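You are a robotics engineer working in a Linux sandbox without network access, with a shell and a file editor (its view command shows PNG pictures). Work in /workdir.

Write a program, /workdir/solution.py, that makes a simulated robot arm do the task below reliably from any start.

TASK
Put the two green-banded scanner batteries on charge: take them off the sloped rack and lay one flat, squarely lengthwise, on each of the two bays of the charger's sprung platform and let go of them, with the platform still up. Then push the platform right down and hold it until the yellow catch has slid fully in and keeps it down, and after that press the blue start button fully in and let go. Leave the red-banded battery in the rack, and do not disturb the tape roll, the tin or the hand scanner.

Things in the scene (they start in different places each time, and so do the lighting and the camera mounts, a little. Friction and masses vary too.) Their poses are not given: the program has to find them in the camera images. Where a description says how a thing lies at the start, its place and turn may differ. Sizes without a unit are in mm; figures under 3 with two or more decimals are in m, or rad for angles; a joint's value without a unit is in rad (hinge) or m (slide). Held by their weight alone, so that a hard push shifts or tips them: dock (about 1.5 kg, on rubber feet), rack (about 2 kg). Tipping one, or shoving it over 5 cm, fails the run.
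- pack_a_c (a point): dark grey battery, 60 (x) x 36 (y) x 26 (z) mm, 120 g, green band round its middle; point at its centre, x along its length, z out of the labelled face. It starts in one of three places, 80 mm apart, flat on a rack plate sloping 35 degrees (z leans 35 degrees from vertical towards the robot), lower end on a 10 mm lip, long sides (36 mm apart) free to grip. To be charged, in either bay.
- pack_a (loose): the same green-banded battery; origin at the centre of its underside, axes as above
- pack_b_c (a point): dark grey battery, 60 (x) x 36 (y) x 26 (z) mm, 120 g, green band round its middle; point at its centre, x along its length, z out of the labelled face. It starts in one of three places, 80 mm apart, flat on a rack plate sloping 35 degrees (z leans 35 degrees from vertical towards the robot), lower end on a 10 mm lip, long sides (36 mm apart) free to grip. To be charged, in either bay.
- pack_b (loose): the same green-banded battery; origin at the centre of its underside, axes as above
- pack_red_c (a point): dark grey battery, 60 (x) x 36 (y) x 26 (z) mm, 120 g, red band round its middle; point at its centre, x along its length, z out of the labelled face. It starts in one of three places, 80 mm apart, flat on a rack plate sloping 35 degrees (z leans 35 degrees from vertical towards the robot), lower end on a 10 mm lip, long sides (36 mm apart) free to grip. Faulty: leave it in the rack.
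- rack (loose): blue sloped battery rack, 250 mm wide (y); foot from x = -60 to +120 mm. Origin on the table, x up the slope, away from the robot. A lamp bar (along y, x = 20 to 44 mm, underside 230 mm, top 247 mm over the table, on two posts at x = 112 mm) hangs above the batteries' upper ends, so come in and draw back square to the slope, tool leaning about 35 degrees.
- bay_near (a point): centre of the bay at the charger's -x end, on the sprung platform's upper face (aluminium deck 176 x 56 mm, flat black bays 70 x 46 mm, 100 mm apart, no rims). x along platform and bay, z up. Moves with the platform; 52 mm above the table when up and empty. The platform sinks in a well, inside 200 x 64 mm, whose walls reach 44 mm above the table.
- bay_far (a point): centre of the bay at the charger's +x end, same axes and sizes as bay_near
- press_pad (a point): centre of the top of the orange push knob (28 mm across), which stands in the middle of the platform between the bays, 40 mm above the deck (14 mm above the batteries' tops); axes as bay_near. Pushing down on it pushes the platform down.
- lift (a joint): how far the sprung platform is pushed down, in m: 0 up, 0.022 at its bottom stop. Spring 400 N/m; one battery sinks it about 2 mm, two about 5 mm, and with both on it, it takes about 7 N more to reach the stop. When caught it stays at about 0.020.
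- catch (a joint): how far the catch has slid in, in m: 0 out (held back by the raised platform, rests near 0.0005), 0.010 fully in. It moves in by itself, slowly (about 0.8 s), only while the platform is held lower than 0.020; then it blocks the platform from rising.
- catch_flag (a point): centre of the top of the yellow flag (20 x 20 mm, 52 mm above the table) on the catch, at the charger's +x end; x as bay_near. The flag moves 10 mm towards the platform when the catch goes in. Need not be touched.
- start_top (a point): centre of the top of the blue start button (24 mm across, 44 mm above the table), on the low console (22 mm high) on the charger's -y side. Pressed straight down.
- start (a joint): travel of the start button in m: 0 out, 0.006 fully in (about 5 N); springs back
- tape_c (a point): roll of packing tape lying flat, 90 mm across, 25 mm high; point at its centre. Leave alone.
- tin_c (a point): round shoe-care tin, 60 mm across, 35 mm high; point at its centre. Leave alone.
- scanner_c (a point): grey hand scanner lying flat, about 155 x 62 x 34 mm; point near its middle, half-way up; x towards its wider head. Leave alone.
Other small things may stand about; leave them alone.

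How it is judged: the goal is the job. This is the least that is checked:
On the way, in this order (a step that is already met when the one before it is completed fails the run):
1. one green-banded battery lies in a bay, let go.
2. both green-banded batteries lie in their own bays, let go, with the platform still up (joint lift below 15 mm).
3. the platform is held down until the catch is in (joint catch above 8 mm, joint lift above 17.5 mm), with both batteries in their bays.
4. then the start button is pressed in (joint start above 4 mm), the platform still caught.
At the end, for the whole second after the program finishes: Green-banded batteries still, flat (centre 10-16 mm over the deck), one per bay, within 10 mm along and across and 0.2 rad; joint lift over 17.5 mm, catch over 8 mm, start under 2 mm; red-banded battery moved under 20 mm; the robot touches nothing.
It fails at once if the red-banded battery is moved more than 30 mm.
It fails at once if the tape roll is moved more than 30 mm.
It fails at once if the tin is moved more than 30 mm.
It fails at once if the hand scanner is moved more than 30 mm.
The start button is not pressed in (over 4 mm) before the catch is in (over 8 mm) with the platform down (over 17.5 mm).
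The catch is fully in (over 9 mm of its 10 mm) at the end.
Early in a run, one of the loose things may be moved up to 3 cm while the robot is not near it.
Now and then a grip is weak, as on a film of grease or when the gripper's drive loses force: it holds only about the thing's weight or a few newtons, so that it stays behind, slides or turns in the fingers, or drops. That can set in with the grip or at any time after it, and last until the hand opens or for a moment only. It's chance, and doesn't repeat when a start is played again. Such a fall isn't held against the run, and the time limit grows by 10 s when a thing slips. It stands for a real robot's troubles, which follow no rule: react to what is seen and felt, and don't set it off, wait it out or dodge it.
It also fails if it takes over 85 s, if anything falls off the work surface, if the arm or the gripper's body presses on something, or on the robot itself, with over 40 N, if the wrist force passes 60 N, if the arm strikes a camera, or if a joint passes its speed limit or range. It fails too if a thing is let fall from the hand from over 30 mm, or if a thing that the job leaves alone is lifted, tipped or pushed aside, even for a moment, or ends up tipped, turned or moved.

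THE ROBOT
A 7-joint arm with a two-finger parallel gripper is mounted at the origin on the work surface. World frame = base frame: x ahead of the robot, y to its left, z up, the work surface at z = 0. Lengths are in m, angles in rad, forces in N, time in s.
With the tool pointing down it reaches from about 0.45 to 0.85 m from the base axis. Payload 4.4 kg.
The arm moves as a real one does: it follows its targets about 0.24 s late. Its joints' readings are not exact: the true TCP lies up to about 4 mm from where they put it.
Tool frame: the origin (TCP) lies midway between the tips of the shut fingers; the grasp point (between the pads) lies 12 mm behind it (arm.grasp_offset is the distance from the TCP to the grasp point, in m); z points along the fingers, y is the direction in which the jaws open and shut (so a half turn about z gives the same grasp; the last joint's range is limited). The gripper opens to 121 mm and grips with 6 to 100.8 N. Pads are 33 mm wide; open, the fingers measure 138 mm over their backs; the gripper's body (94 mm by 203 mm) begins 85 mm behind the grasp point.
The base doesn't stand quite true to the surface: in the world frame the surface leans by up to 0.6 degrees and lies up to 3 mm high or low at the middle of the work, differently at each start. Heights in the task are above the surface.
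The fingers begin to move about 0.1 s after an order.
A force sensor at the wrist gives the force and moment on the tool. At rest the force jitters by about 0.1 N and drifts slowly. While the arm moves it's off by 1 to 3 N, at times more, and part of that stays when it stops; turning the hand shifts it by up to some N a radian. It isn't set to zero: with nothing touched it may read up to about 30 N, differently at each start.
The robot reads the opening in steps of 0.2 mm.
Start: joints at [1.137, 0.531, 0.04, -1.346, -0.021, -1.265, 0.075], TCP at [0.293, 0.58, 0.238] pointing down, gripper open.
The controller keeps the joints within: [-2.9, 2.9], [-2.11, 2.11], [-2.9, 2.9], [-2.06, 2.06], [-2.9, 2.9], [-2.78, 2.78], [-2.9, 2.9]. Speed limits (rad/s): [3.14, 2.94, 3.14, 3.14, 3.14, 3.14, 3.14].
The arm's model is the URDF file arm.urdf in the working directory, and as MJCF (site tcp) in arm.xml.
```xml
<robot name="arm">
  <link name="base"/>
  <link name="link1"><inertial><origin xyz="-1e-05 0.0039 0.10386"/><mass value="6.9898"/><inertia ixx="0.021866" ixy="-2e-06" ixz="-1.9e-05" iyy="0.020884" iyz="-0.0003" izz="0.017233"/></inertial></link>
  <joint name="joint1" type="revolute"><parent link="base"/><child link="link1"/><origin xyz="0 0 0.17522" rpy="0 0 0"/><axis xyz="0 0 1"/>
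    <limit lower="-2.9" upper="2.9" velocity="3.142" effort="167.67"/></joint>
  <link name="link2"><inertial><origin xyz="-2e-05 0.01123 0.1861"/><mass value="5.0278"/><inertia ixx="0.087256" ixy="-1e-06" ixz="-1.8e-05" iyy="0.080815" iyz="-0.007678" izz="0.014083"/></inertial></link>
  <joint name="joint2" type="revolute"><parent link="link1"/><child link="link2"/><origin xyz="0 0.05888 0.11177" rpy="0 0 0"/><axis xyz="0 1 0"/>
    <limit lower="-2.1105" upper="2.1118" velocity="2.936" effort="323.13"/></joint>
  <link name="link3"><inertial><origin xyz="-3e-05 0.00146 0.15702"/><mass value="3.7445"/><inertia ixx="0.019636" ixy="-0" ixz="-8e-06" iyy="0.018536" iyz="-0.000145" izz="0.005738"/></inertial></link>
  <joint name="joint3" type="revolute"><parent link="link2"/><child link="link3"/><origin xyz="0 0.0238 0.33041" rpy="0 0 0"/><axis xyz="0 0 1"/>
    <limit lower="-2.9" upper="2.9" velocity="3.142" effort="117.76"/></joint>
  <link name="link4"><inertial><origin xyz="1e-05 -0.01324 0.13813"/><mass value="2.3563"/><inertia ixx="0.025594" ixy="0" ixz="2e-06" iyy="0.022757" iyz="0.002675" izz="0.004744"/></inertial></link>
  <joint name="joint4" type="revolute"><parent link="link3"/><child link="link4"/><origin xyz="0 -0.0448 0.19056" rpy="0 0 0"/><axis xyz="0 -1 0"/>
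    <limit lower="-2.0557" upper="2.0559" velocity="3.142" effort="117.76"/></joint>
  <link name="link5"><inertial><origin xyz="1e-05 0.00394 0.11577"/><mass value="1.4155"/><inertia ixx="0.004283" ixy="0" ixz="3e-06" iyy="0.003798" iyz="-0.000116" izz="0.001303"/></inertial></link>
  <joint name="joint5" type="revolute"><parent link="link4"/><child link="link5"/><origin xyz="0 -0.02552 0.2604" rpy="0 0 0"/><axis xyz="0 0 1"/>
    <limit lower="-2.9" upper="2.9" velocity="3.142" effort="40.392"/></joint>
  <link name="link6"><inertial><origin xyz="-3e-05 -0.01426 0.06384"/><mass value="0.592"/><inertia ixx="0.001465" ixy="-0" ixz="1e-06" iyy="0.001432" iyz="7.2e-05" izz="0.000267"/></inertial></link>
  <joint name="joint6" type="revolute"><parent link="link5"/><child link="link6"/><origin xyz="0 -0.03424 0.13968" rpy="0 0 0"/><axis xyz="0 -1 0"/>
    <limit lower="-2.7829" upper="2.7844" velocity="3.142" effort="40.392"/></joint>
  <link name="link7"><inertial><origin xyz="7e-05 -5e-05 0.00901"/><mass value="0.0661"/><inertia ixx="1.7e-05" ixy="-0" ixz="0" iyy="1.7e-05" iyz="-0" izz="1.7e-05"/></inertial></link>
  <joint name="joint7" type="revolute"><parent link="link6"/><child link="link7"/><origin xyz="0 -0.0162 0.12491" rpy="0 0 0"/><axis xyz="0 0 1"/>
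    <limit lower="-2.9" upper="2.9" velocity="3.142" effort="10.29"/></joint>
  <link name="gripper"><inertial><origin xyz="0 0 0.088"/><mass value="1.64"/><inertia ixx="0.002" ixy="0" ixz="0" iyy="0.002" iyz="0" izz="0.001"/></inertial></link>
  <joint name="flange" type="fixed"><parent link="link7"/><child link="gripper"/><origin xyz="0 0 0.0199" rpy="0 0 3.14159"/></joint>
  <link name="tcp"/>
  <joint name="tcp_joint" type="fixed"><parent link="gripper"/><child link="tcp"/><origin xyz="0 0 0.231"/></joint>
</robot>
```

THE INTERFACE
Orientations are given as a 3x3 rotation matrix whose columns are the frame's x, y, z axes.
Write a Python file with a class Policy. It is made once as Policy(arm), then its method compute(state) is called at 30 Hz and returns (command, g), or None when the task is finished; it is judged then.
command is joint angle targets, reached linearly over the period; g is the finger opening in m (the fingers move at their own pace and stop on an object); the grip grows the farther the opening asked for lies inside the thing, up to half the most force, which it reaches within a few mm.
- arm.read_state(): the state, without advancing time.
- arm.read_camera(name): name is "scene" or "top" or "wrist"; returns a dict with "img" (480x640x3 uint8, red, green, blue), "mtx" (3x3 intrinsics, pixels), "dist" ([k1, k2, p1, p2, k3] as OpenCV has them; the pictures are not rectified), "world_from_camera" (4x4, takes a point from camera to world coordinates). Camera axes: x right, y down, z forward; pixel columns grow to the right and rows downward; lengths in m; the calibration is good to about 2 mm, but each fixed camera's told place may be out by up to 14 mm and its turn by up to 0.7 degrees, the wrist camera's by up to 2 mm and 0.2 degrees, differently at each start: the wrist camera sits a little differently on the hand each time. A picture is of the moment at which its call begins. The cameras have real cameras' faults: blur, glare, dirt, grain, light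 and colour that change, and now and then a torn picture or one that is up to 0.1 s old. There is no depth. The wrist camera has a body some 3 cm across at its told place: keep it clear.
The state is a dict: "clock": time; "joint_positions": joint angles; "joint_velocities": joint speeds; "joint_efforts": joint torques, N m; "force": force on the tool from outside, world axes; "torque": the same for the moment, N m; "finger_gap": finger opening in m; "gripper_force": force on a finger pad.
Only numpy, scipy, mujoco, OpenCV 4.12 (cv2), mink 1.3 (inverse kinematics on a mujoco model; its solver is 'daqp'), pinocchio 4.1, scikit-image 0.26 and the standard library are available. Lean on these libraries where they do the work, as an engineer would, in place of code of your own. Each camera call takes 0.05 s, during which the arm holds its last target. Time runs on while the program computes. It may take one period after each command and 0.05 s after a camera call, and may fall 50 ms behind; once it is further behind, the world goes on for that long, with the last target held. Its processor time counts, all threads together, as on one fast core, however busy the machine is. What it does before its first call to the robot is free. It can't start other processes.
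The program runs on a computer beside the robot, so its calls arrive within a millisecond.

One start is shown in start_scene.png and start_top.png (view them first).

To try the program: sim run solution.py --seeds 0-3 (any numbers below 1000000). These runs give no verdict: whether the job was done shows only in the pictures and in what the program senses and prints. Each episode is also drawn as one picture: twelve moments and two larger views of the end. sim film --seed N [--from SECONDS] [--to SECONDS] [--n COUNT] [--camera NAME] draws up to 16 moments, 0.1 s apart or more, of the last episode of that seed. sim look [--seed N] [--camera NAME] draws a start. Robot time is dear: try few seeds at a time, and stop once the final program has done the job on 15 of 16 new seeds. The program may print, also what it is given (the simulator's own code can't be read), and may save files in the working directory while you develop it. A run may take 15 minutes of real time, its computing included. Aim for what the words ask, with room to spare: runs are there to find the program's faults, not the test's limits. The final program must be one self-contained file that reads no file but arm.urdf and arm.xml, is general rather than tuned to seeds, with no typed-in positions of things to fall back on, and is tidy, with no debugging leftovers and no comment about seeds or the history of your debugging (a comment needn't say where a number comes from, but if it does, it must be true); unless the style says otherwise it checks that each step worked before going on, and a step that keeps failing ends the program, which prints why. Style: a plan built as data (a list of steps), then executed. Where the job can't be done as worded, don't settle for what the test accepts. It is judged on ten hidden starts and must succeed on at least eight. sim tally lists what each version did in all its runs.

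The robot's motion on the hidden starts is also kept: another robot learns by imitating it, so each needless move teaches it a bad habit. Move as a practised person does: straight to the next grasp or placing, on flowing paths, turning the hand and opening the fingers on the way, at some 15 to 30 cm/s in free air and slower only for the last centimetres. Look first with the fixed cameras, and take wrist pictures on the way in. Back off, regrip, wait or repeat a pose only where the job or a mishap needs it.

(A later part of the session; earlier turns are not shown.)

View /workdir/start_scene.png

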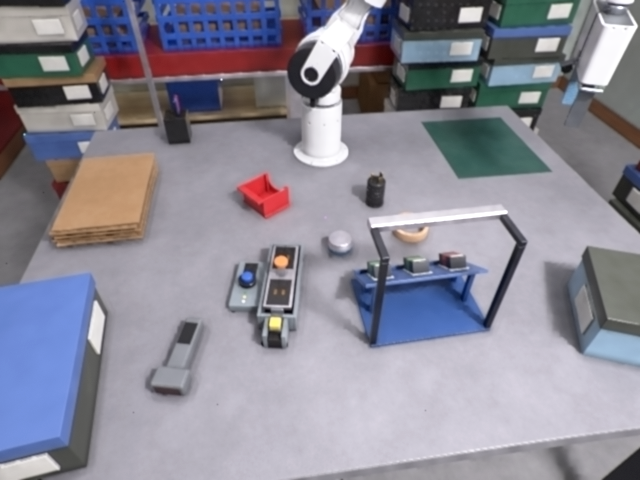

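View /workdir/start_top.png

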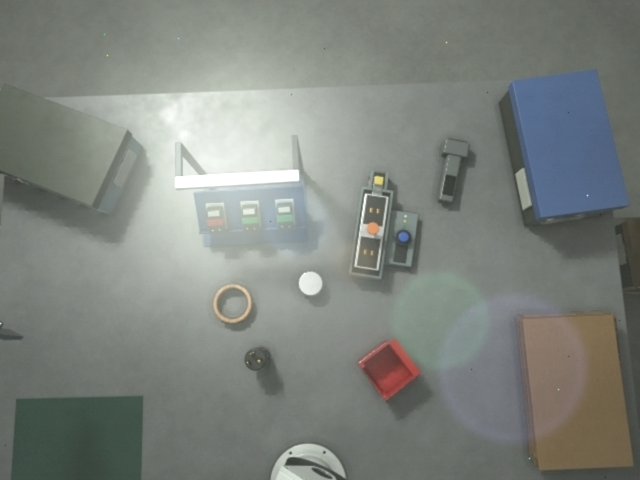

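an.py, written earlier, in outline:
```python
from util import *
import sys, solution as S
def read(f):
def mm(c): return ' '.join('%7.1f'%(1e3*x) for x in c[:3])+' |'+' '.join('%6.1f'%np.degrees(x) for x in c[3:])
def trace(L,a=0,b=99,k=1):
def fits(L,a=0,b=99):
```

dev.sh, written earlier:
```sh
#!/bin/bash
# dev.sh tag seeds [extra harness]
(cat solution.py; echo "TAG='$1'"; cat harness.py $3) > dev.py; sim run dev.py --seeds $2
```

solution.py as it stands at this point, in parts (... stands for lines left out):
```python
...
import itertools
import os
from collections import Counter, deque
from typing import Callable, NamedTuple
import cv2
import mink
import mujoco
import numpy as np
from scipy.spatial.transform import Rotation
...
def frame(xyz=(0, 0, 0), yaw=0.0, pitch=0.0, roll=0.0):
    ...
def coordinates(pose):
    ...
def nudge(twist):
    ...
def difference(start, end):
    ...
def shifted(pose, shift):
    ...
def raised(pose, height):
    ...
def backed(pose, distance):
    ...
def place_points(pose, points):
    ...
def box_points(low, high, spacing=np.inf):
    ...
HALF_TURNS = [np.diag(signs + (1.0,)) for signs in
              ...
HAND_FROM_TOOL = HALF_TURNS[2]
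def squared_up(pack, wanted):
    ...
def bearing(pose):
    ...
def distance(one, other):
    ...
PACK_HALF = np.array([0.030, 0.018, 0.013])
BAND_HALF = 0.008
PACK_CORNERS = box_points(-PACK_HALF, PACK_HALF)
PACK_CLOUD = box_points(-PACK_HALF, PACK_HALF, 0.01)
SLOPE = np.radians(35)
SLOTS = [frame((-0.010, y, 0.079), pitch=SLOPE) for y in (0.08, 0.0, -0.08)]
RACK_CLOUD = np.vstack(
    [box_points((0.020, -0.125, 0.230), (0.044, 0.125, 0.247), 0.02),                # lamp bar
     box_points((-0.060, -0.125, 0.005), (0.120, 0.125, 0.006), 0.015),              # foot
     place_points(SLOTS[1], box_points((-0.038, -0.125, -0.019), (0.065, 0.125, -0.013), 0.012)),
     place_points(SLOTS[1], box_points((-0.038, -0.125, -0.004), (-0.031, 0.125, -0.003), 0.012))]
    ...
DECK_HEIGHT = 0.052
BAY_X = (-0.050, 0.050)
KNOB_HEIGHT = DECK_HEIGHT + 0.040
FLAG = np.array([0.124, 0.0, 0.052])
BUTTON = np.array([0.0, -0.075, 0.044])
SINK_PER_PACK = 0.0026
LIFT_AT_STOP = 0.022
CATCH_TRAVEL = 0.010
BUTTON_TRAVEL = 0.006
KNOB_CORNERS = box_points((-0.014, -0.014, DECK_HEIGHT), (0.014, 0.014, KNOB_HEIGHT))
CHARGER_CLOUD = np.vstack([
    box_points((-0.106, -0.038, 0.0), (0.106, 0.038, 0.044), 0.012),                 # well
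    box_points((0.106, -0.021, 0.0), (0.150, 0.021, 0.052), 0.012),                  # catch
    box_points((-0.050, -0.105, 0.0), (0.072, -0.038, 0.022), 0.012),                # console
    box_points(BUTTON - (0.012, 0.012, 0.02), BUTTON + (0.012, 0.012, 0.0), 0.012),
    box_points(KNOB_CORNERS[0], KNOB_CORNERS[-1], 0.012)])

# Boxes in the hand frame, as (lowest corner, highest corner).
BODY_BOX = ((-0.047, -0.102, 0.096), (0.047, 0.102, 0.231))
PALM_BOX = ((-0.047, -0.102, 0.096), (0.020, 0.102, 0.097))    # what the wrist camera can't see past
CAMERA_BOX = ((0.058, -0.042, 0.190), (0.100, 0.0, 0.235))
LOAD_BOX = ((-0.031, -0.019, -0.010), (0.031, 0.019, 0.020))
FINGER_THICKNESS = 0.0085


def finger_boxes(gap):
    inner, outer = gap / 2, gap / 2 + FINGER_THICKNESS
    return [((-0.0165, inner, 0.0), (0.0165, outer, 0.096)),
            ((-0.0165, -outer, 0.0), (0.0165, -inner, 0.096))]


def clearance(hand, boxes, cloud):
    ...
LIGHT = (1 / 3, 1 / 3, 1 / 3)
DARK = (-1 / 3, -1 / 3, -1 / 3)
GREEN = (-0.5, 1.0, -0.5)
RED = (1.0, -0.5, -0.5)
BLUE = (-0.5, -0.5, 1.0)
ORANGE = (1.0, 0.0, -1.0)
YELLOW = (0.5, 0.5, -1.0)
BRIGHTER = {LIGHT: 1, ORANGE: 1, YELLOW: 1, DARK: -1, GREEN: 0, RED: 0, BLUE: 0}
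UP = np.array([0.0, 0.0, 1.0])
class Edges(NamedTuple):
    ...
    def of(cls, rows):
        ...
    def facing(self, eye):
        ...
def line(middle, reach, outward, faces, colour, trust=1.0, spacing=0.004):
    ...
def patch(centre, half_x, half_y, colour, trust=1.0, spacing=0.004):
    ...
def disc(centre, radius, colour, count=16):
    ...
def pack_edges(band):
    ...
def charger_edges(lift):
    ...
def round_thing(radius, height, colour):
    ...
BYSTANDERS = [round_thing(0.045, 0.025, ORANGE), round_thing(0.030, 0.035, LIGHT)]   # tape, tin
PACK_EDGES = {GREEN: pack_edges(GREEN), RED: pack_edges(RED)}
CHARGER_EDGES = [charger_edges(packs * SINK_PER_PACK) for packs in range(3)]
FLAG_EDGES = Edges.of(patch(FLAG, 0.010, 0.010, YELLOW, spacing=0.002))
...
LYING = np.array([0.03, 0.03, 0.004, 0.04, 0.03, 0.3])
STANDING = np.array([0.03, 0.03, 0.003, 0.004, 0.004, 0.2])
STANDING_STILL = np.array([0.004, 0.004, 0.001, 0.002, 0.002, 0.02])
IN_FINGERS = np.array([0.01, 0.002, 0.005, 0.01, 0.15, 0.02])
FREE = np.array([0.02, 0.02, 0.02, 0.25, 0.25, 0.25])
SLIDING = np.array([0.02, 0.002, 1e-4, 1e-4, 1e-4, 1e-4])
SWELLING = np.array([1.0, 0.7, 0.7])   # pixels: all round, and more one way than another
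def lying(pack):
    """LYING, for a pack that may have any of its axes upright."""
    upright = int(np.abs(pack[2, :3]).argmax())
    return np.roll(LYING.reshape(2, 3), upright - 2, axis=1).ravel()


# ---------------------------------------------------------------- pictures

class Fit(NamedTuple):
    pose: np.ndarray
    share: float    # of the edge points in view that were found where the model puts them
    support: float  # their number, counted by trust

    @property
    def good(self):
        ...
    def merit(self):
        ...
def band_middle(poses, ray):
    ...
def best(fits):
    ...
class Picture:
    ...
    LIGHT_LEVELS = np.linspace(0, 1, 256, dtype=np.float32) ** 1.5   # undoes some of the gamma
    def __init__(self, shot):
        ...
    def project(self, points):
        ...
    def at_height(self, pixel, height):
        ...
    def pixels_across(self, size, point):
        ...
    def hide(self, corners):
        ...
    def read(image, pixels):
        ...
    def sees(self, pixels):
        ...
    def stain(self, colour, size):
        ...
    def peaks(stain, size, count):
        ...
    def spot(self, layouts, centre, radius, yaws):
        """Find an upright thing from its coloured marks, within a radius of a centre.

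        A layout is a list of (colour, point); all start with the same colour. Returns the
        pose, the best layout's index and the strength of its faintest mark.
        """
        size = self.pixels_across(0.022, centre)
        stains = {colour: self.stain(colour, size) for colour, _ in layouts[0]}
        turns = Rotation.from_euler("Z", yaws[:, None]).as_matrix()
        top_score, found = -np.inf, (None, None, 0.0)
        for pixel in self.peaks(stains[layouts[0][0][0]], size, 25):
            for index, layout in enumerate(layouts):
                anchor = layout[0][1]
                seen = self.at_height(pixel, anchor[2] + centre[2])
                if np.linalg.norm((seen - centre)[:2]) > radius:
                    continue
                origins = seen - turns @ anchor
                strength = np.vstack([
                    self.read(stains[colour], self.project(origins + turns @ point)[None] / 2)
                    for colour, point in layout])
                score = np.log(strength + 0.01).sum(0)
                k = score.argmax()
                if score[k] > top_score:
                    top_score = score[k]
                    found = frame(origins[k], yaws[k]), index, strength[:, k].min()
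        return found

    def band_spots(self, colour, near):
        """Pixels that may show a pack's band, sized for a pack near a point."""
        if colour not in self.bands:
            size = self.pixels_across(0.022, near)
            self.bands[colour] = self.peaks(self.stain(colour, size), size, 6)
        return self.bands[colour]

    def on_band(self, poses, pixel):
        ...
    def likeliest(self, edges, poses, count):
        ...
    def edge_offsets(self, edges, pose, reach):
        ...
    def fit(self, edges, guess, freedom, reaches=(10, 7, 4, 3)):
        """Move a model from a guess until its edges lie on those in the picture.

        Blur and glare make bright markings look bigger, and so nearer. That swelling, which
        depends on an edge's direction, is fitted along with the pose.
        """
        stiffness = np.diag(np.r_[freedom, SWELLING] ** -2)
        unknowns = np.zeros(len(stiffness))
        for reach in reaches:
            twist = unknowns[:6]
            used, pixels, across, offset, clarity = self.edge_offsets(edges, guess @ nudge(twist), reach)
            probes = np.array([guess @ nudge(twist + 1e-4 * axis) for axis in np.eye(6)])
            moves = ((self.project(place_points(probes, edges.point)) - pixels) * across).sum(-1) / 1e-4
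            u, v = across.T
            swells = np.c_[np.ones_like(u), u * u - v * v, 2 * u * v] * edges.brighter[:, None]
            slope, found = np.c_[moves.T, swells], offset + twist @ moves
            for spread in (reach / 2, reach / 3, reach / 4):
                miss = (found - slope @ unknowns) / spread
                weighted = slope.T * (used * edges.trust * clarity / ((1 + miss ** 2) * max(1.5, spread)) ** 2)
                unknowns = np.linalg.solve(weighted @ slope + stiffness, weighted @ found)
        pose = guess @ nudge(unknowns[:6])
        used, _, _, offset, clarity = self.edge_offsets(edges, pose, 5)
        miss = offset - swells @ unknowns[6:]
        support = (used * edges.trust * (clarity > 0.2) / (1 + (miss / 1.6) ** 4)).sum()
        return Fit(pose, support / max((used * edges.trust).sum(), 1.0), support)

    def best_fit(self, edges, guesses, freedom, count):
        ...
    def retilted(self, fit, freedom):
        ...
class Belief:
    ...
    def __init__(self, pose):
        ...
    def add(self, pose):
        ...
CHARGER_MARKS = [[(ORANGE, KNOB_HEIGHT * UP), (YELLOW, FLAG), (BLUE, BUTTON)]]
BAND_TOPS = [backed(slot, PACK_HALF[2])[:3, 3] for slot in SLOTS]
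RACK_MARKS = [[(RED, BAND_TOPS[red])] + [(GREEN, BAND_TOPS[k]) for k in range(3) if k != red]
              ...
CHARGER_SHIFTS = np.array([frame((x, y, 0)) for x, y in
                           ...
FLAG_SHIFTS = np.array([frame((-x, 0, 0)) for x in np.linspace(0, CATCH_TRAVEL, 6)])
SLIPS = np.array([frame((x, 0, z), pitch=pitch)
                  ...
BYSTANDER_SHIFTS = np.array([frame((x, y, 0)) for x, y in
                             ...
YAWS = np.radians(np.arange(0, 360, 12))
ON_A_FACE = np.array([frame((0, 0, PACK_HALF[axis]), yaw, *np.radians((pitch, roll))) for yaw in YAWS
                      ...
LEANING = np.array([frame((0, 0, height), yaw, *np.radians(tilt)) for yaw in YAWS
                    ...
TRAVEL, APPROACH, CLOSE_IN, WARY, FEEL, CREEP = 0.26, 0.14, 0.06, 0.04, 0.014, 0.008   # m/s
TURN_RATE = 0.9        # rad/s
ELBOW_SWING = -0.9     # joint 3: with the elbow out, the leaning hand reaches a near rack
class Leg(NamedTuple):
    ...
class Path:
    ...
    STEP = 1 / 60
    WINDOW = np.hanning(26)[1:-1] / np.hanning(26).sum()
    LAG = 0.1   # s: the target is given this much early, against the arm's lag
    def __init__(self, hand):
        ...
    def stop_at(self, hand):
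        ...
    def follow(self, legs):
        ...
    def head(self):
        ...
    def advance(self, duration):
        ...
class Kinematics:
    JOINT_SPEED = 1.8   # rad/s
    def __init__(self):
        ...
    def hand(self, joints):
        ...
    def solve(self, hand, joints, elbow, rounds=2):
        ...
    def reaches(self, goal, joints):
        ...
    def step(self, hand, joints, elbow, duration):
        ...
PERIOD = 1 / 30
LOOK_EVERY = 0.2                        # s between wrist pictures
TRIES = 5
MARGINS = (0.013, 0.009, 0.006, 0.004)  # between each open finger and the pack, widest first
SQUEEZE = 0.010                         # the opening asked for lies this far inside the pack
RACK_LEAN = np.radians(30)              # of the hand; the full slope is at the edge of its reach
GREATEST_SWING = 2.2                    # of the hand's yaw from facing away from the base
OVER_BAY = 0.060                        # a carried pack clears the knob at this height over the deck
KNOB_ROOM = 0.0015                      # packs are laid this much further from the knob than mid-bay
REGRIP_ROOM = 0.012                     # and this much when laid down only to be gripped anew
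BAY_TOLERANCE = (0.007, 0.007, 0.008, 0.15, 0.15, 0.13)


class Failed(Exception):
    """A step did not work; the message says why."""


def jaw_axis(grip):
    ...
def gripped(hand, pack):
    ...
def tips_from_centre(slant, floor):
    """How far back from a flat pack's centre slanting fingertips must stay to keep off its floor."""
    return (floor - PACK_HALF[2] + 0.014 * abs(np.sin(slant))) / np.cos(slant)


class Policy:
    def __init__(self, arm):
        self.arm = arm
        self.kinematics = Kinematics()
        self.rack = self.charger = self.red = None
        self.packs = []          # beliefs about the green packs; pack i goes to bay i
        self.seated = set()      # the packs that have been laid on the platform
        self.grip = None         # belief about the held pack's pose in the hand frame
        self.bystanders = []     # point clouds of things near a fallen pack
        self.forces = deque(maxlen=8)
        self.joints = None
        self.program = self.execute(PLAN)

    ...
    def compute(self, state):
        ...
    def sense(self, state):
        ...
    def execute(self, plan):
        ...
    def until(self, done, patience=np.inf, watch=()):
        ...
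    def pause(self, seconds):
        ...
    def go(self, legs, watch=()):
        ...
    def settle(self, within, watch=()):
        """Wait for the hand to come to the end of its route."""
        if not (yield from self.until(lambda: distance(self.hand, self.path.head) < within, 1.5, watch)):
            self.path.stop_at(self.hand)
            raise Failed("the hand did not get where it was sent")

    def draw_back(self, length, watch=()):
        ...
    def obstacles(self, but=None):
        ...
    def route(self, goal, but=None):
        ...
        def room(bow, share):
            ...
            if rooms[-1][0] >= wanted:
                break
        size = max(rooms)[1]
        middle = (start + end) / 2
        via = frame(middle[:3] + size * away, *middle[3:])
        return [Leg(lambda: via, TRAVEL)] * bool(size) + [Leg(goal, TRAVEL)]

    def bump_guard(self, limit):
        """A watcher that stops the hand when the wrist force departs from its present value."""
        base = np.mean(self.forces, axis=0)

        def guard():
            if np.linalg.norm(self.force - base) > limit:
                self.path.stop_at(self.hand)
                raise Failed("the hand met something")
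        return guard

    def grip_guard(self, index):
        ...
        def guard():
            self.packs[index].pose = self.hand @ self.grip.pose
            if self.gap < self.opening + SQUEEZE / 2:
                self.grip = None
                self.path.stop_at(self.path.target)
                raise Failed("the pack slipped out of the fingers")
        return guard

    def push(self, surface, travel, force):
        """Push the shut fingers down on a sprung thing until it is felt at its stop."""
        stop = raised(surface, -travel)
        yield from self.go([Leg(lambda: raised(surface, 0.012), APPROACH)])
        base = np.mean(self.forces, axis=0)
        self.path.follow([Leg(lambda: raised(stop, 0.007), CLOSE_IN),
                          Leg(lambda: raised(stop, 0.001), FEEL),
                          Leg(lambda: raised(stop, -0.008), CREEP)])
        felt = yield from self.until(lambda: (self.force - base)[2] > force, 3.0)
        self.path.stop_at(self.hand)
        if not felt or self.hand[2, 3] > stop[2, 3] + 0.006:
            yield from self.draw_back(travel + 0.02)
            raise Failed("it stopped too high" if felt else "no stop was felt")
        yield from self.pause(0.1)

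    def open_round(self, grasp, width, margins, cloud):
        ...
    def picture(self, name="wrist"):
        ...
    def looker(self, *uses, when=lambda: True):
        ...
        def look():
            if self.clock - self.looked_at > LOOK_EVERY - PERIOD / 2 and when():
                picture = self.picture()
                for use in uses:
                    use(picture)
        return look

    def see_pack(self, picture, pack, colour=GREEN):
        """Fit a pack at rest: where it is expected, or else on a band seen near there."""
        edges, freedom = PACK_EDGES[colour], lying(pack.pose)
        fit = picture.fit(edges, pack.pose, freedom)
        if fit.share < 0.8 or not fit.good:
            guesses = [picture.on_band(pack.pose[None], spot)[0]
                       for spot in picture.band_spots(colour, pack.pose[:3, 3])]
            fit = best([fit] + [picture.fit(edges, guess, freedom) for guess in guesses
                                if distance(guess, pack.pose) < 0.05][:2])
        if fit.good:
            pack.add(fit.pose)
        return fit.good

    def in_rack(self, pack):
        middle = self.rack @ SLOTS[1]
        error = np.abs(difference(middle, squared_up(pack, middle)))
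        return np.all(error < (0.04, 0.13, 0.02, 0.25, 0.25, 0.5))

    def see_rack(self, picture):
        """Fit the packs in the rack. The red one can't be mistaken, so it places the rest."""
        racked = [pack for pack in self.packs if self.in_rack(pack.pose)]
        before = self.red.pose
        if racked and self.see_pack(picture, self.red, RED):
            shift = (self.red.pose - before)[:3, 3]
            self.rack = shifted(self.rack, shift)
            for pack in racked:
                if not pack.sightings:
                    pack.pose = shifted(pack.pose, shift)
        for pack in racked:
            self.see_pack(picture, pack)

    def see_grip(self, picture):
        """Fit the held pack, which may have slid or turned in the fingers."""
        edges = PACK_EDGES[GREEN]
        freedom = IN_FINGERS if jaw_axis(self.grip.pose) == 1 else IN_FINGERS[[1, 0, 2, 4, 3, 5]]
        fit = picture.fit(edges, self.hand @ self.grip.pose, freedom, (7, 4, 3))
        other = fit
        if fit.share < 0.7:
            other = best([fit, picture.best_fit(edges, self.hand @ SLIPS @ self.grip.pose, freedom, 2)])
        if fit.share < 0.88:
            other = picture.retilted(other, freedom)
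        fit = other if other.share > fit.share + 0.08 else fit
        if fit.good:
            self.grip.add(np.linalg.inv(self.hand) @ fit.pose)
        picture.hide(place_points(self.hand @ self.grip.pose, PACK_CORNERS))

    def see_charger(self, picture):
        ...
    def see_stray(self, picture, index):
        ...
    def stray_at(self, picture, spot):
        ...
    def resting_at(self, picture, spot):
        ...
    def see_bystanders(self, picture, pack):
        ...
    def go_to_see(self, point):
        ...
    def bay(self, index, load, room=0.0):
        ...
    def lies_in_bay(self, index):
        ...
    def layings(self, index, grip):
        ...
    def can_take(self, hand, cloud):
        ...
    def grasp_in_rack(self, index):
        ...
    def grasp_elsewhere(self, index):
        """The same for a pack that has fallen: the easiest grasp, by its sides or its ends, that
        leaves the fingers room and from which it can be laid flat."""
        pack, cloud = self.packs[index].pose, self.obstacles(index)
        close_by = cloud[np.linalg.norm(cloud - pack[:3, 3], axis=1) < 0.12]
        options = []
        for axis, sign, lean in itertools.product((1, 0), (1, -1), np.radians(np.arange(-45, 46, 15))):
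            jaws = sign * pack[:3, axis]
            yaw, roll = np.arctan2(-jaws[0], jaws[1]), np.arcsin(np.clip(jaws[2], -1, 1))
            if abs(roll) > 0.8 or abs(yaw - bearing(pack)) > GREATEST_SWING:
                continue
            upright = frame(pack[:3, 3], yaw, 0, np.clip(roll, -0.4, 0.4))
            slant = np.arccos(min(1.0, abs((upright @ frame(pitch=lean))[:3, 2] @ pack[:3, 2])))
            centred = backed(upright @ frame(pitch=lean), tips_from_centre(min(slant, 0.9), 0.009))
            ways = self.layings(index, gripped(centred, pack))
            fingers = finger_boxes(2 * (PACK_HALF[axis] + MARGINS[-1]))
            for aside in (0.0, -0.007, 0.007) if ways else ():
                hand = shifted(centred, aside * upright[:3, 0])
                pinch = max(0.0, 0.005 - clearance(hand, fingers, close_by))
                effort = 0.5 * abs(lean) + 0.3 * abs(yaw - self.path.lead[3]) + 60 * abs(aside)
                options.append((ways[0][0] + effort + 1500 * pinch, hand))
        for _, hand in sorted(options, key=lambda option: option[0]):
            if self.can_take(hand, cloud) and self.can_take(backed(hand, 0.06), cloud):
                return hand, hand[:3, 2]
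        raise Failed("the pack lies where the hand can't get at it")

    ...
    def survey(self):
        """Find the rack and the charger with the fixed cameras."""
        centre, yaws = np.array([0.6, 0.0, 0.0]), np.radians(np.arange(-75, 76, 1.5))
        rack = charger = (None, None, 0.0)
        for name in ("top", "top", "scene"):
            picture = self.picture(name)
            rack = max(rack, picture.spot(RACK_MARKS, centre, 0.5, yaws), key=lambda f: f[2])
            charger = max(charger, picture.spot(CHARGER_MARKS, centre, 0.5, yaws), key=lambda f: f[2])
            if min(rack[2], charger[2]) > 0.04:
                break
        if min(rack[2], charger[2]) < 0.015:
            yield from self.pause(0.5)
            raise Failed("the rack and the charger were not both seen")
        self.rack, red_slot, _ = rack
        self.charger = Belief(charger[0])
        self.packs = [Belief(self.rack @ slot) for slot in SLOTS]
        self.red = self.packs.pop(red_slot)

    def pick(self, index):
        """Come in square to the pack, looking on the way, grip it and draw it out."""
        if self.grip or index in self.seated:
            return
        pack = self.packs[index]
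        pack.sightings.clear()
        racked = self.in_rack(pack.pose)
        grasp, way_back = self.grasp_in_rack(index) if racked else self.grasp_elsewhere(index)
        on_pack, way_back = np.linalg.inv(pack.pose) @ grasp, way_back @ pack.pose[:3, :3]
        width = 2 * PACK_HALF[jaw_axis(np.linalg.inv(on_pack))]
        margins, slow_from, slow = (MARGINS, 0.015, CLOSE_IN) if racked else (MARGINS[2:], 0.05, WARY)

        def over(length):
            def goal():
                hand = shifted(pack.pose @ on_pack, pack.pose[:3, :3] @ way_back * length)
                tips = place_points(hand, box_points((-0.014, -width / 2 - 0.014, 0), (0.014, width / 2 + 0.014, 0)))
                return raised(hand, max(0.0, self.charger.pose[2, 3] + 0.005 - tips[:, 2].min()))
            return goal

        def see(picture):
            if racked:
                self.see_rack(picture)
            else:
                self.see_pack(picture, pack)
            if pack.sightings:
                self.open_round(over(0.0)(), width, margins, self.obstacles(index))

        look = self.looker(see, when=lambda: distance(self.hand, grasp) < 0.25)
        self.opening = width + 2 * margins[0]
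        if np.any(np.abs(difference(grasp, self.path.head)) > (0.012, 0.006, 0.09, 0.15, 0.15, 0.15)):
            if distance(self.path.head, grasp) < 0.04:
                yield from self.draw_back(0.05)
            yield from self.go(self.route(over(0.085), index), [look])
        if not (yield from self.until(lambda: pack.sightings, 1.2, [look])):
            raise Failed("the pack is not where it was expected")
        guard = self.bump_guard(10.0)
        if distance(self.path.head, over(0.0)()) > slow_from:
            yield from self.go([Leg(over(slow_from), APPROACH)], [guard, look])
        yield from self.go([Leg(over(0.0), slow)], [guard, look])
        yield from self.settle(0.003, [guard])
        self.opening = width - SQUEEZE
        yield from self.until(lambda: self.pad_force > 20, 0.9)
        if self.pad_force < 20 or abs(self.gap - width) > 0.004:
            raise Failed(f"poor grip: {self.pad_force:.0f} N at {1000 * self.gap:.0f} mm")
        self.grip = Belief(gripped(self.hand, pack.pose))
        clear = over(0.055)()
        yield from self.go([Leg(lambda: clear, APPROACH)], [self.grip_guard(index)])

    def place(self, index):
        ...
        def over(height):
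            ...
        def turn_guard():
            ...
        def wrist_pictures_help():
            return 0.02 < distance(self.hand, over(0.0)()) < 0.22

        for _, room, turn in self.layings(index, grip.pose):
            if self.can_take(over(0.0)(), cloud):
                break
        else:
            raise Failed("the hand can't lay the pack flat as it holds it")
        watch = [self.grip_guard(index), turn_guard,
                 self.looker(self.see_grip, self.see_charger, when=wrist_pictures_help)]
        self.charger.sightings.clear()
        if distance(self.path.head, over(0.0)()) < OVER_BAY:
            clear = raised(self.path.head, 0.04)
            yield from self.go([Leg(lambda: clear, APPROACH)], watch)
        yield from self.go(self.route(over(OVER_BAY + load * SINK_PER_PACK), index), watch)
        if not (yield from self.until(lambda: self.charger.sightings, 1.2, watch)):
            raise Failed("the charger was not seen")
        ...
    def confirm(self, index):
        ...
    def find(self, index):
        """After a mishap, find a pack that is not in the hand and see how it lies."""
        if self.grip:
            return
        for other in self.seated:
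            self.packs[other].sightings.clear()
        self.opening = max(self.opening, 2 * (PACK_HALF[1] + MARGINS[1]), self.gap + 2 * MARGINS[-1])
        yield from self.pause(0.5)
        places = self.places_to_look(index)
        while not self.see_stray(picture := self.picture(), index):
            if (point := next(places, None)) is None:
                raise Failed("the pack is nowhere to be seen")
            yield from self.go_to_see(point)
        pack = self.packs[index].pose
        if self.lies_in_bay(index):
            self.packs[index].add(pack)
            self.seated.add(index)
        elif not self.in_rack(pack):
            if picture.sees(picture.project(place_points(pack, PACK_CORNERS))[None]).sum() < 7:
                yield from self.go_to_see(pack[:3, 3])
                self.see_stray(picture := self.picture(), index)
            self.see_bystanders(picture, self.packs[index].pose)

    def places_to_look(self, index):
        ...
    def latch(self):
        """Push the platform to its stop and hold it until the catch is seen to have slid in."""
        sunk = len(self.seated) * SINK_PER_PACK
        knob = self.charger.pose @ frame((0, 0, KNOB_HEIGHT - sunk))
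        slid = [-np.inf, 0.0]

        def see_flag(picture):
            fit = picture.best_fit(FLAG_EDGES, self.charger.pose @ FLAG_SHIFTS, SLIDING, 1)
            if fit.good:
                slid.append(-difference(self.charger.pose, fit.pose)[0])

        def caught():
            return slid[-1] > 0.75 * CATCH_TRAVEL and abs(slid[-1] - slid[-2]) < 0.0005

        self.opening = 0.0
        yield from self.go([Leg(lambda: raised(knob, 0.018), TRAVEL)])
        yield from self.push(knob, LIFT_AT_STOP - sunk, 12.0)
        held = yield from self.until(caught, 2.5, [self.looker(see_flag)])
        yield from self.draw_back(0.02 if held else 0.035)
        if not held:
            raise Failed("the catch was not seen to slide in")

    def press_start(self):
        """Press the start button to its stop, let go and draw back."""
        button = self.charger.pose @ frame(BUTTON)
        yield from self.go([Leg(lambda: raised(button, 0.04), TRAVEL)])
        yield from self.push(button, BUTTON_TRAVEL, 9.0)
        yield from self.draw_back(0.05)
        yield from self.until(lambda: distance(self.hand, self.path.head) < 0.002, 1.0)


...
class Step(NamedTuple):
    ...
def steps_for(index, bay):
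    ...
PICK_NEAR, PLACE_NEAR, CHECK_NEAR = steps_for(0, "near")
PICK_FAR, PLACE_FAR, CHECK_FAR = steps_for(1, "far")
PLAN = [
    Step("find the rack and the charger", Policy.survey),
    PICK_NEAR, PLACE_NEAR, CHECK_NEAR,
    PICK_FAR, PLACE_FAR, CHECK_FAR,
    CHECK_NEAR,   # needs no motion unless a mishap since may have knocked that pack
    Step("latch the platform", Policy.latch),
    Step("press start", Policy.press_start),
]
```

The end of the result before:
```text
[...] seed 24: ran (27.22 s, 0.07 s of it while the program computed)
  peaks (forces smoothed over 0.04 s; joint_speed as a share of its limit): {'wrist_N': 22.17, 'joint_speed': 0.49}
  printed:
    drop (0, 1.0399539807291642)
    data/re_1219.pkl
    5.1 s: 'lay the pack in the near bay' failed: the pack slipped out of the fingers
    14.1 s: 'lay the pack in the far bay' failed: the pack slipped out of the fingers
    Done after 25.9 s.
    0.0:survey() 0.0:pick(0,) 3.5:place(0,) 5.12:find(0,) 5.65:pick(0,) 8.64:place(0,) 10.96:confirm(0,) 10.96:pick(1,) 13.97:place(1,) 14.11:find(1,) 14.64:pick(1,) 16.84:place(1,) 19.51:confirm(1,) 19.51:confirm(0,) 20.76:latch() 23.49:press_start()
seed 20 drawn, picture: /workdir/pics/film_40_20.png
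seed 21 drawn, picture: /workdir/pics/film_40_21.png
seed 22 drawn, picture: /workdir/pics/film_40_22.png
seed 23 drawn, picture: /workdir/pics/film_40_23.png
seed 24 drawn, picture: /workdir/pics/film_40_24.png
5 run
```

```bash
cd /workdir; python - <<'E'
s=open('solution.py').read()
def rep(a,b):
    global s
    assert s.count(a)==1,(s.count(a),a); s=s.replace(a,b)
def between(a,b,new):
    global s
    i=s.index(a); j=s.index(b,i); s=s[:i]+new+s[j:]
between("    def see_pack(","    def in_rack(",'''    def see_pack(self, picture, pack, colour=GREEN, within=0.05):
        """Fit a pack at rest: where it is expected, or else on the band seen nearest to there."""
        edges, freedom = PACK_EDGES[colour], lying(pack.pose)
        fit = picture.fit(edges, pack.pose, freedom)
        if fit.share < 0.8 or not fit.good:
            guesses = [picture.on_band(pack.pose[None], spot)[0]
                       for spot in picture.band_spots(colour, pack.pose[:3, 3])]
            for guess in sorted(guesses, key=lambda pose: distance(pose, pack.pose))[:2]:
                if distance(guess, pack.pose) < within:
                    fit = best([fit, picture.fit(edges, guess, freedom)])
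                if fit.good:
                    break
        if fit.good:
            pack.add(fit.pose)
        return fit.good

''')
between("    def see_rack(","    def see_grip(",'''    def see_rack(self, picture, wanted):
        """Fit the packs in the rack. The red one can't be mistaken, so it places the others, and
        its first sightings tell how far the fixed camera was out for the charger too."""
        racked = [pack for pack in self.packs if self.in_rack(pack.pose)]
        before = self.red.pose
        if self.see_pack(picture, self.red, RED, within=0.1):
            shift = (self.red.pose - before)[:3, 3]
            self.rack = shifted(self.rack, shift)
            for pack in racked:
                if not pack.sightings:
                    pack.pose = shifted(pack.pose, shift)
            if not self.charger.sightings:
                self.charger.pose = shifted(self.charger.pose, shift * (1, 1, 0))
        for pack in racked:
            if pack is wanted or self.red.sightings:
                self.see_pack(picture, pack)

''')
rep("self.see_rack(picture)","self.see_rack(picture, pack)")
rep("def push(self, surface, travel, force):","def push(self, surface, travel, force, tolerance):")
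rep("stop[2, 3] + 0.006:","stop[2, 3] + tolerance:")
rep("LIFT_AT_STOP - sunk, 12.0)","LIFT_AT_STOP - sunk, force=12.0, tolerance=0.006)")
rep("BUTTON_TRAVEL, 9.0)","BUTTON_TRAVEL, force=9.0, tolerance=0.0025)")
rep('''        yield from self.draw_back(0.02 if held else 0.035)
        if not held:
            raise Failed("the catch was not seen to slide in")
''','''        if not held:
            yield from self.draw_back(0.035)
            raise Failed("the catch was not seen to slide in")
        # The stop just felt gives the charger's height better than the pictures did.
        self.charger.pose[2, 3] = self.hand[2, 3] + LIFT_AT_STOP - KNOB_HEIGHT
        yield from self.draw_back(0.02)
''')
rep('''        for other in self.seated:
            self.packs[other].sightings.clear()
        self.opening''','''        last = self.packs[index].pose
        self.opening''')
rep('''        pack = self.packs[index].pose
        if self.lies_in_bay(index):''','''        pack, other = self.packs[index].pose, self.packs[1 - index]
        if distance(last, other.pose) < 0.15 and last[2, 3] > other.pose[2, 3] + PACK_HALF[2]:
            other.sightings.clear()   # it may have been knocked
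        if self.lies_in_bay(index):''')
rep("        self.forces = deque","        self.bumped = []         # grasps on the way to which the hand met something\n        self.forces = deque")
rep('''                options.append((ways[0][0] + effort + 1500 * pinch, hand))''','''                tried = sum(np.all(np.abs(difference(hand, old)) < SAME_POSE) for old in self.bumped)
                options.append((ways[0][0] + effort + 1500 * pinch + 3 * tried, hand))''')
rep("BAY_TOLERANCE = ","SAME_POSE = (0.010, 0.010, 0.010, 0.3, 0.3, 0.3)\nIN_LINE = (0.012, 0.006, 0.09, 0.15, 0.15, 0.15)   # the hand is on a grasp's line of approach\nBAY_TOLERANCE = ")
rep("> (0.012, 0.006, 0.09, 0.15, 0.15, 0.15)):","> IN_LINE):")
rep('''    def bump_guard(self, limit):
        """A watcher that stops the hand when the wrist force departs from its present value."""''','''    def bump_guard(self, goal):
        """A watcher that stops the hand when the wrist force departs from its present value."""''')
rep('''> limit:
                self.path.stop_at(self.hand)
''','''> BUMP:
                self.path.stop_at(self.hand)
                self.bumped.append(goal())
''')
rep("guard = self.bump_guard(10.0)","guard = self.bump_guard(over(0.0))")
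rep("self.bump_guard(10.0)","self.bump_guard(over(0.0))")
rep("# grasps on the way to which","# poses on the way to which")
rep("SQUEEZE = ","BUMP = 10.0                             # N at the wrist\nFIRM_GRIP = 20.0                        # N on a pad\nSQUEEZE = ")
s=s.replace("self.pad_force > 20","self.pad_force > FIRM_GRIP").replace("self.pad_force < 20","self.pad_force < FIRM_GRIP")
rep('''
        def over(length):
            def goal():
                hand = shifted(pack.pose @ on_pack, pack.pose[:3, :3] @ way_back * length)
                tips = place_points(hand, box_points((-0.014, -width / 2 - 0.014, 0), (0.014, width / 2 + 0.014, 0)))
                return raised(hand, max(0.0, self.charger.pose[2, 3] + 0.005 - tips[:, 2].min()))
''','''        tips = box_points((-TIP_HALF_WIDTH, -width / 2 - 0.014, 0), (TIP_HALF_WIDTH, width / 2 + 0.014, 0))

        def over(length):
            def goal():
                hand = shifted(pack.pose @ on_pack, pack.pose[:3, :3] @ way_back * length)
                above_table = place_points(hand, tips)[:, 2].min() - self.charger.pose[2, 3]
                return raised(hand, max(0.0, 0.005 - above_table))
''')
rep("+ 0.014 * abs(np.sin(slant))","+ TIP_HALF_WIDTH * abs(np.sin(slant))")
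rep("FINGER_THICKNESS = 0.0085\n","FINGER_THICKNESS = 0.0085\nTIP_HALF_WIDTH = 0.014\n")
rep('''                weighted = slope.T * (used * edges.trust * clarity / ((1 + miss ** 2) * max(1.5, spread)) ** 2)
''','''                weight = used * edges.trust * clarity / ((1 + miss ** 2) * max(1.5, spread)) ** 2
                weighted = slope.T * weight
''')
rep('''        centre, yaws = np.array([0.6, 0.0, 0.0]), np.radians(np.arange(-75, 76, 1.5))
        rack = charger = (None, None, 0.0)
        for name in ("top", "top", "scene"):
            picture = self.picture(name)
            rack = max(rack, picture.spot(RACK_MARKS, centre, 0.5, yaws), key=lambda f: f[2])
            charger = max(charger, picture.spot(CHARGER_MARKS, centre, 0.5, yaws), key=lambda f: f[2])
            if min(rack[2], charger[2]) > 0.04:
                break
        if min(rack[2], charger[2]) < 0.015:
            yield from self.pause(0.5)
            raise Failed("the rack and the charger were not both seen")
        self.rack, red_slot, _ = rack
        self.charger = Belief(charger[0])
        self.packs = [Belief(self.rack @ slot) for slot in SLOTS]
        self.red = self.packs.pop(red_slot)
''','''        rack = charger = NOT_SPOTTED
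        for name in ("top", "top", "scene"):
            picture = self.picture(name)
            rack = max(rack, picture.spot(RACK_MARKS), key=lambda found: found.faintest)
            charger = max(charger, picture.spot(CHARGER_MARKS), key=lambda found: found.faintest)
            if min(rack.faintest, charger.faintest) > 0.06:
                break
        if min(rack.faintest, charger.faintest) < 0.03:
            yield from self.pause(0.5)
            raise Failed("the rack and the charger were not both seen")
        self.rack, self.charger = rack.pose, Belief(charger.pose)
        self.packs = [Belief(self.rack @ slot) for slot in SLOTS]
        self.red = self.packs.pop(rack.layout)
''')
between("    def spot(","    def band_spots(",'''    def spot(self, layouts):
        """Find an upright thing in the work area from its coloured marks.

        A layout is a list of (colour, point); all of them start with the same colour.
        """
        size = self.pixels_across(MARK_SIZE, WORK_CENTRE)
        stains = {colour: self.stain(colour, size) for colour, _ in layouts[0]}
        yaws = np.radians(np.arange(-75, 76, 1.5))
        turns = Rotation.from_euler("Z", yaws[:, None]).as_matrix()
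        top_score, found = -np.inf, NOT_SPOTTED
        for pixel in self.peaks(stains[layouts[0][0][0]], size, 25):
            for index, layout in enumerate(layouts):
                anchor = layout[0][1]
                seen = self.at_height(pixel, anchor[2])
                if np.linalg.norm(seen - WORK_CENTRE) > WORK_RADIUS:
                    continue
                origins = seen - turns @ anchor
                strength = np.vstack([
                    self.read(stains[colour], self.project(origins + turns @ point)[None] / 2)
                    for colour, point in layout])
                score = np.log(strength + 0.01).sum(0)
                k = score.argmax()
                if score[k] > top_score:
                    top_score = score[k]
                    found = Spotted(frame(origins[k], yaws[k]), index, strength[:, k].min())
        return found

''')
s=s.replace("pixels_across(0.022,","pixels_across(MARK_SIZE,")
rep('''class Fit(NamedTuple):''','''WORK_CENTRE, WORK_RADIUS = np.array([0.65, 0.0, 0.0]), 0.5   # the table in front of the arm
MARK_SIZE = 0.022   # of a band, the knob, the flag or the button, roughly


class Spotted(NamedTuple):
    pose: np.ndarray
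    layout: int
    faintest: float   # the strength of its faintest mark


NOT_SPOTTED = Spotted(None, 0, 0.0)


class Fit(NamedTuple):''')
open('solution.py','w').write(s)
E
sed -n '1,/^# -* the job/p' solution.py | grep -n "^def \|^class \|^    def " | awk -F: '{print $1,$2}' | tr '\n' ';'; wc -l solution.py; python -m pyflakes solution.py 2>&1 | head
cat > tip.py <<'E'
_P2=Policy
class Policy(_P2):
    """first place(): set the pack down on its side or end instead"""
    once=False
    def place(s,i):
        if not s.once:
            s.once=True; mode=MODES[int(abs(s.force[0])*1e4)%len(MODES)]; print('mode',mode)
            p=(s.rack[:3,3]*0.45+s.charger.pose[:3,3]*0.55); p[0]=max(p[0],.56)
            g=frame((p[0],p[1]-.01,.14),0,0,0)
            yield from s.go([Leg(lambda:g,TRAVEL)])
            h=frame((p[0],p[1],.065),-1.3,0,1.2) if mode=='side' else frame((p[0],p[1],.055),0,-1.45,0)
            if mode=='side': yield from s.go([Leg(lambda:frame((p[0]-.03,p[1]-.02,.14),-1.3,0,.6),TRAVEL)])
            yield from s.go([Leg(lambda:raised(h,.05),TRAVEL),Leg(lambda:h,CLOSE_IN)]); yield from s.pause(.6)
            s.packs[i].pose=s.hand@s.grip.pose
            s.opening=.1; yield from s.pause(.8); s.grip=None; s.opening=.06
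            yield from s.go([Leg(lambda:raised(h,.08),TRAVEL),Leg(lambda:raised(g,.03),TRAVEL)])
            raise Failed('TEST')
        yield from super().place(i)
E
(echo "MODES=['side']"; cat tip.py) > t_side.py; (echo "MODES=['end']"; cat tip.py) > t_end.py; ./dev.sh f 3-3 t_side.py; ./dev.sh f 4-4 t_end.py
```

```text
28 def frame(xyz=(0, 0, 0), yaw=0.0, pitch=0.0, roll=0.0);36 def coordinates(pose);42 def nudge(twist);50 def difference(start, end);56 def shifted(pose, shift);63 def raised(pose, height);67 def backed(pose, distance);72 def place_points(pose, points);77 def box_points(low, high, spacing=np.inf);88 def squared_up(pack, wanted);94 def bearing(pose);99 def distance(one, other);148 def finger_boxes(gap);154 def clearance(hand, boxes, cloud);180 class Edges(NamedTuple);192     def of(cls, rows);195     def facing(self, eye);204 def line(middle, reach, outward, faces, colour, trust=1.0, spacing=0.004);213 def patch(centre, half_x, half_y, colour, trust=1.0, spacing=0.004);220 def disc(centre, radius, colour, count=16);226 def pack_edges(band);246 def charger_edges(lift);258 def round_thing(radius, height, colour);280 def lying(pack);292 class Spotted(NamedTuple);301 class Fit(NamedTuple);307     def good(self);311     def merit(self);315 def band_middle(poses, ray);323 def best(fits);327 class Picture;331     def __init__(self, shot);343     def project(self, points);348     def at_height(self, pixel, height);353     def pixels_across(self, size, point);356     def hide(self, corners);363     def read(image, pixels);367     def sees(self, pixels);370     def stain(self, colour, size);384     def peaks(stain, size, count);397     def spot(self, layouts);424     def band_spots(self, colour, near);431     def on_band(self, poses, pixel);440     def likeliest(self, edges, poses, count);452     def edge_offsets(self, edges, pose, reach);475     def fit(self, edges, guess, freedom, reaches=(10, 7, 4, 3));502     def best_fit(self, edges, guesses, freedom,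 count);505     def retilted(self, fit, freedom);519 class Belief;523     def __init__(self, pose);527     def add(self, pose);566 class Leg(NamedTuple);572 class Path;579     def __init__(self, hand);582     def stop_at(self, hand);587     def follow(self, legs);592     def head(self);595     def advance(self, duration);616 class Kinematics;619     def __init__(self);628     def hand(self, joints);632     def solve(self, hand, joints, elbow, rounds=2);642     def reaches(self, goal, joints);648     def step(self, hand, joints, elbow, duration);1276 solution.py
seed 3: ran (31.68 s, 0.13 s of it while the program computed)
  peaks (forces smoothed over 0.04 s; joint_speed as a share of its limit): {'wrist_N': 18.82, 'joint_speed': 0.55}
  printed:
    data/rf_2924.pkl
    mode side
    11.6 s: 'lay the pack in the near bay' failed: TEST
    Done after 30.4 s.
    0.0:survey() 0.0:pick(0,) 3.9:place(0,) 11.67:find(0,) 12.2:pick(0,) 16.27:place(0,) 19.42:confirm(0,) 19.42:pick(1,) 22.5:place(1,) 25.3:confirm(1,) 25.3:confirm(0,) 25.3:latch() 27.88:press_start()
seed 3 drawn, picture: /workdir/pics/film_41_3.png
1 run
seed 4: stopped at 6.69 s: the arm or the gripper's body pressed on something with over 40 N (6.69 s)
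  peaks (forces smoothed over 0.04 s; joint_speed as a share of its limit): {'wrist_N': 44.26, 'joint_speed': 0.55}
  printed:
    data/rf_7276.pkl
    mode end
seed 4 drawn, picture: /workdir/pics/film_42_4.png
1 run
```

View /workdir/pics/film_41_3.png

```bash
cd /workdir; python -c "
from an import *
L=read('data/rf_2924.pkl');fits(L,12,13)"| grep -v BAD; sim film --seed 4 --from 5 --to 6.6 --n 4
```

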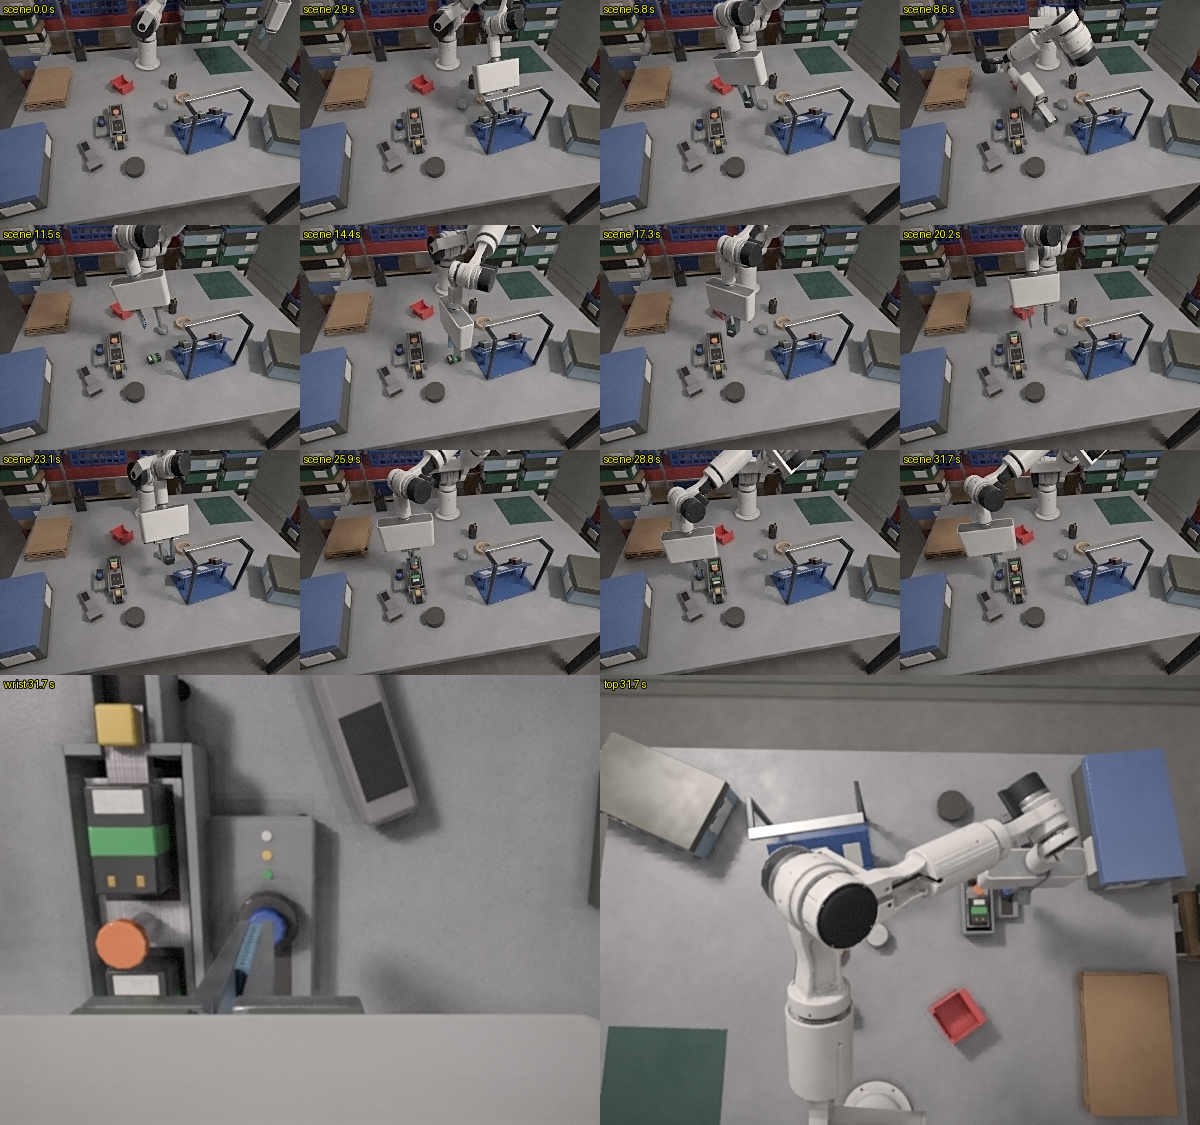

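```text
12.20 find(0,)     G    626.7   -69.4    13.0 | -75.9    0.0    0.0 0.96  59  779ms
12.20 find(0,)     G    626.7   -69.4    13.0 | -75.9    0.0    0.0 0.96  59  779ms
12.20 find(0,)     G    626.8   -69.3    12.7 | 104.2   -0.0  180.0 0.92  25  779ms
12.20 find(0,)     G    626.8   -69.3    12.7 | -75.8    0.0 -180.0 0.92  25  779ms
12.42 pick(0,)     G    626.7   -69.4    12.9 | -75.9    0.1    0.1 0.96  59  43ms
12.63 pick(0,)     G    626.6   -69.5    12.9 | -76.1    0.2    0.1 0.96  58  39ms
12.82 pick(0,)     G    626.4   -69.4    12.9 | -76.2    0.1    0.2 0.95  59  35ms
picture: /workdir/pics/part_1_4.png
```

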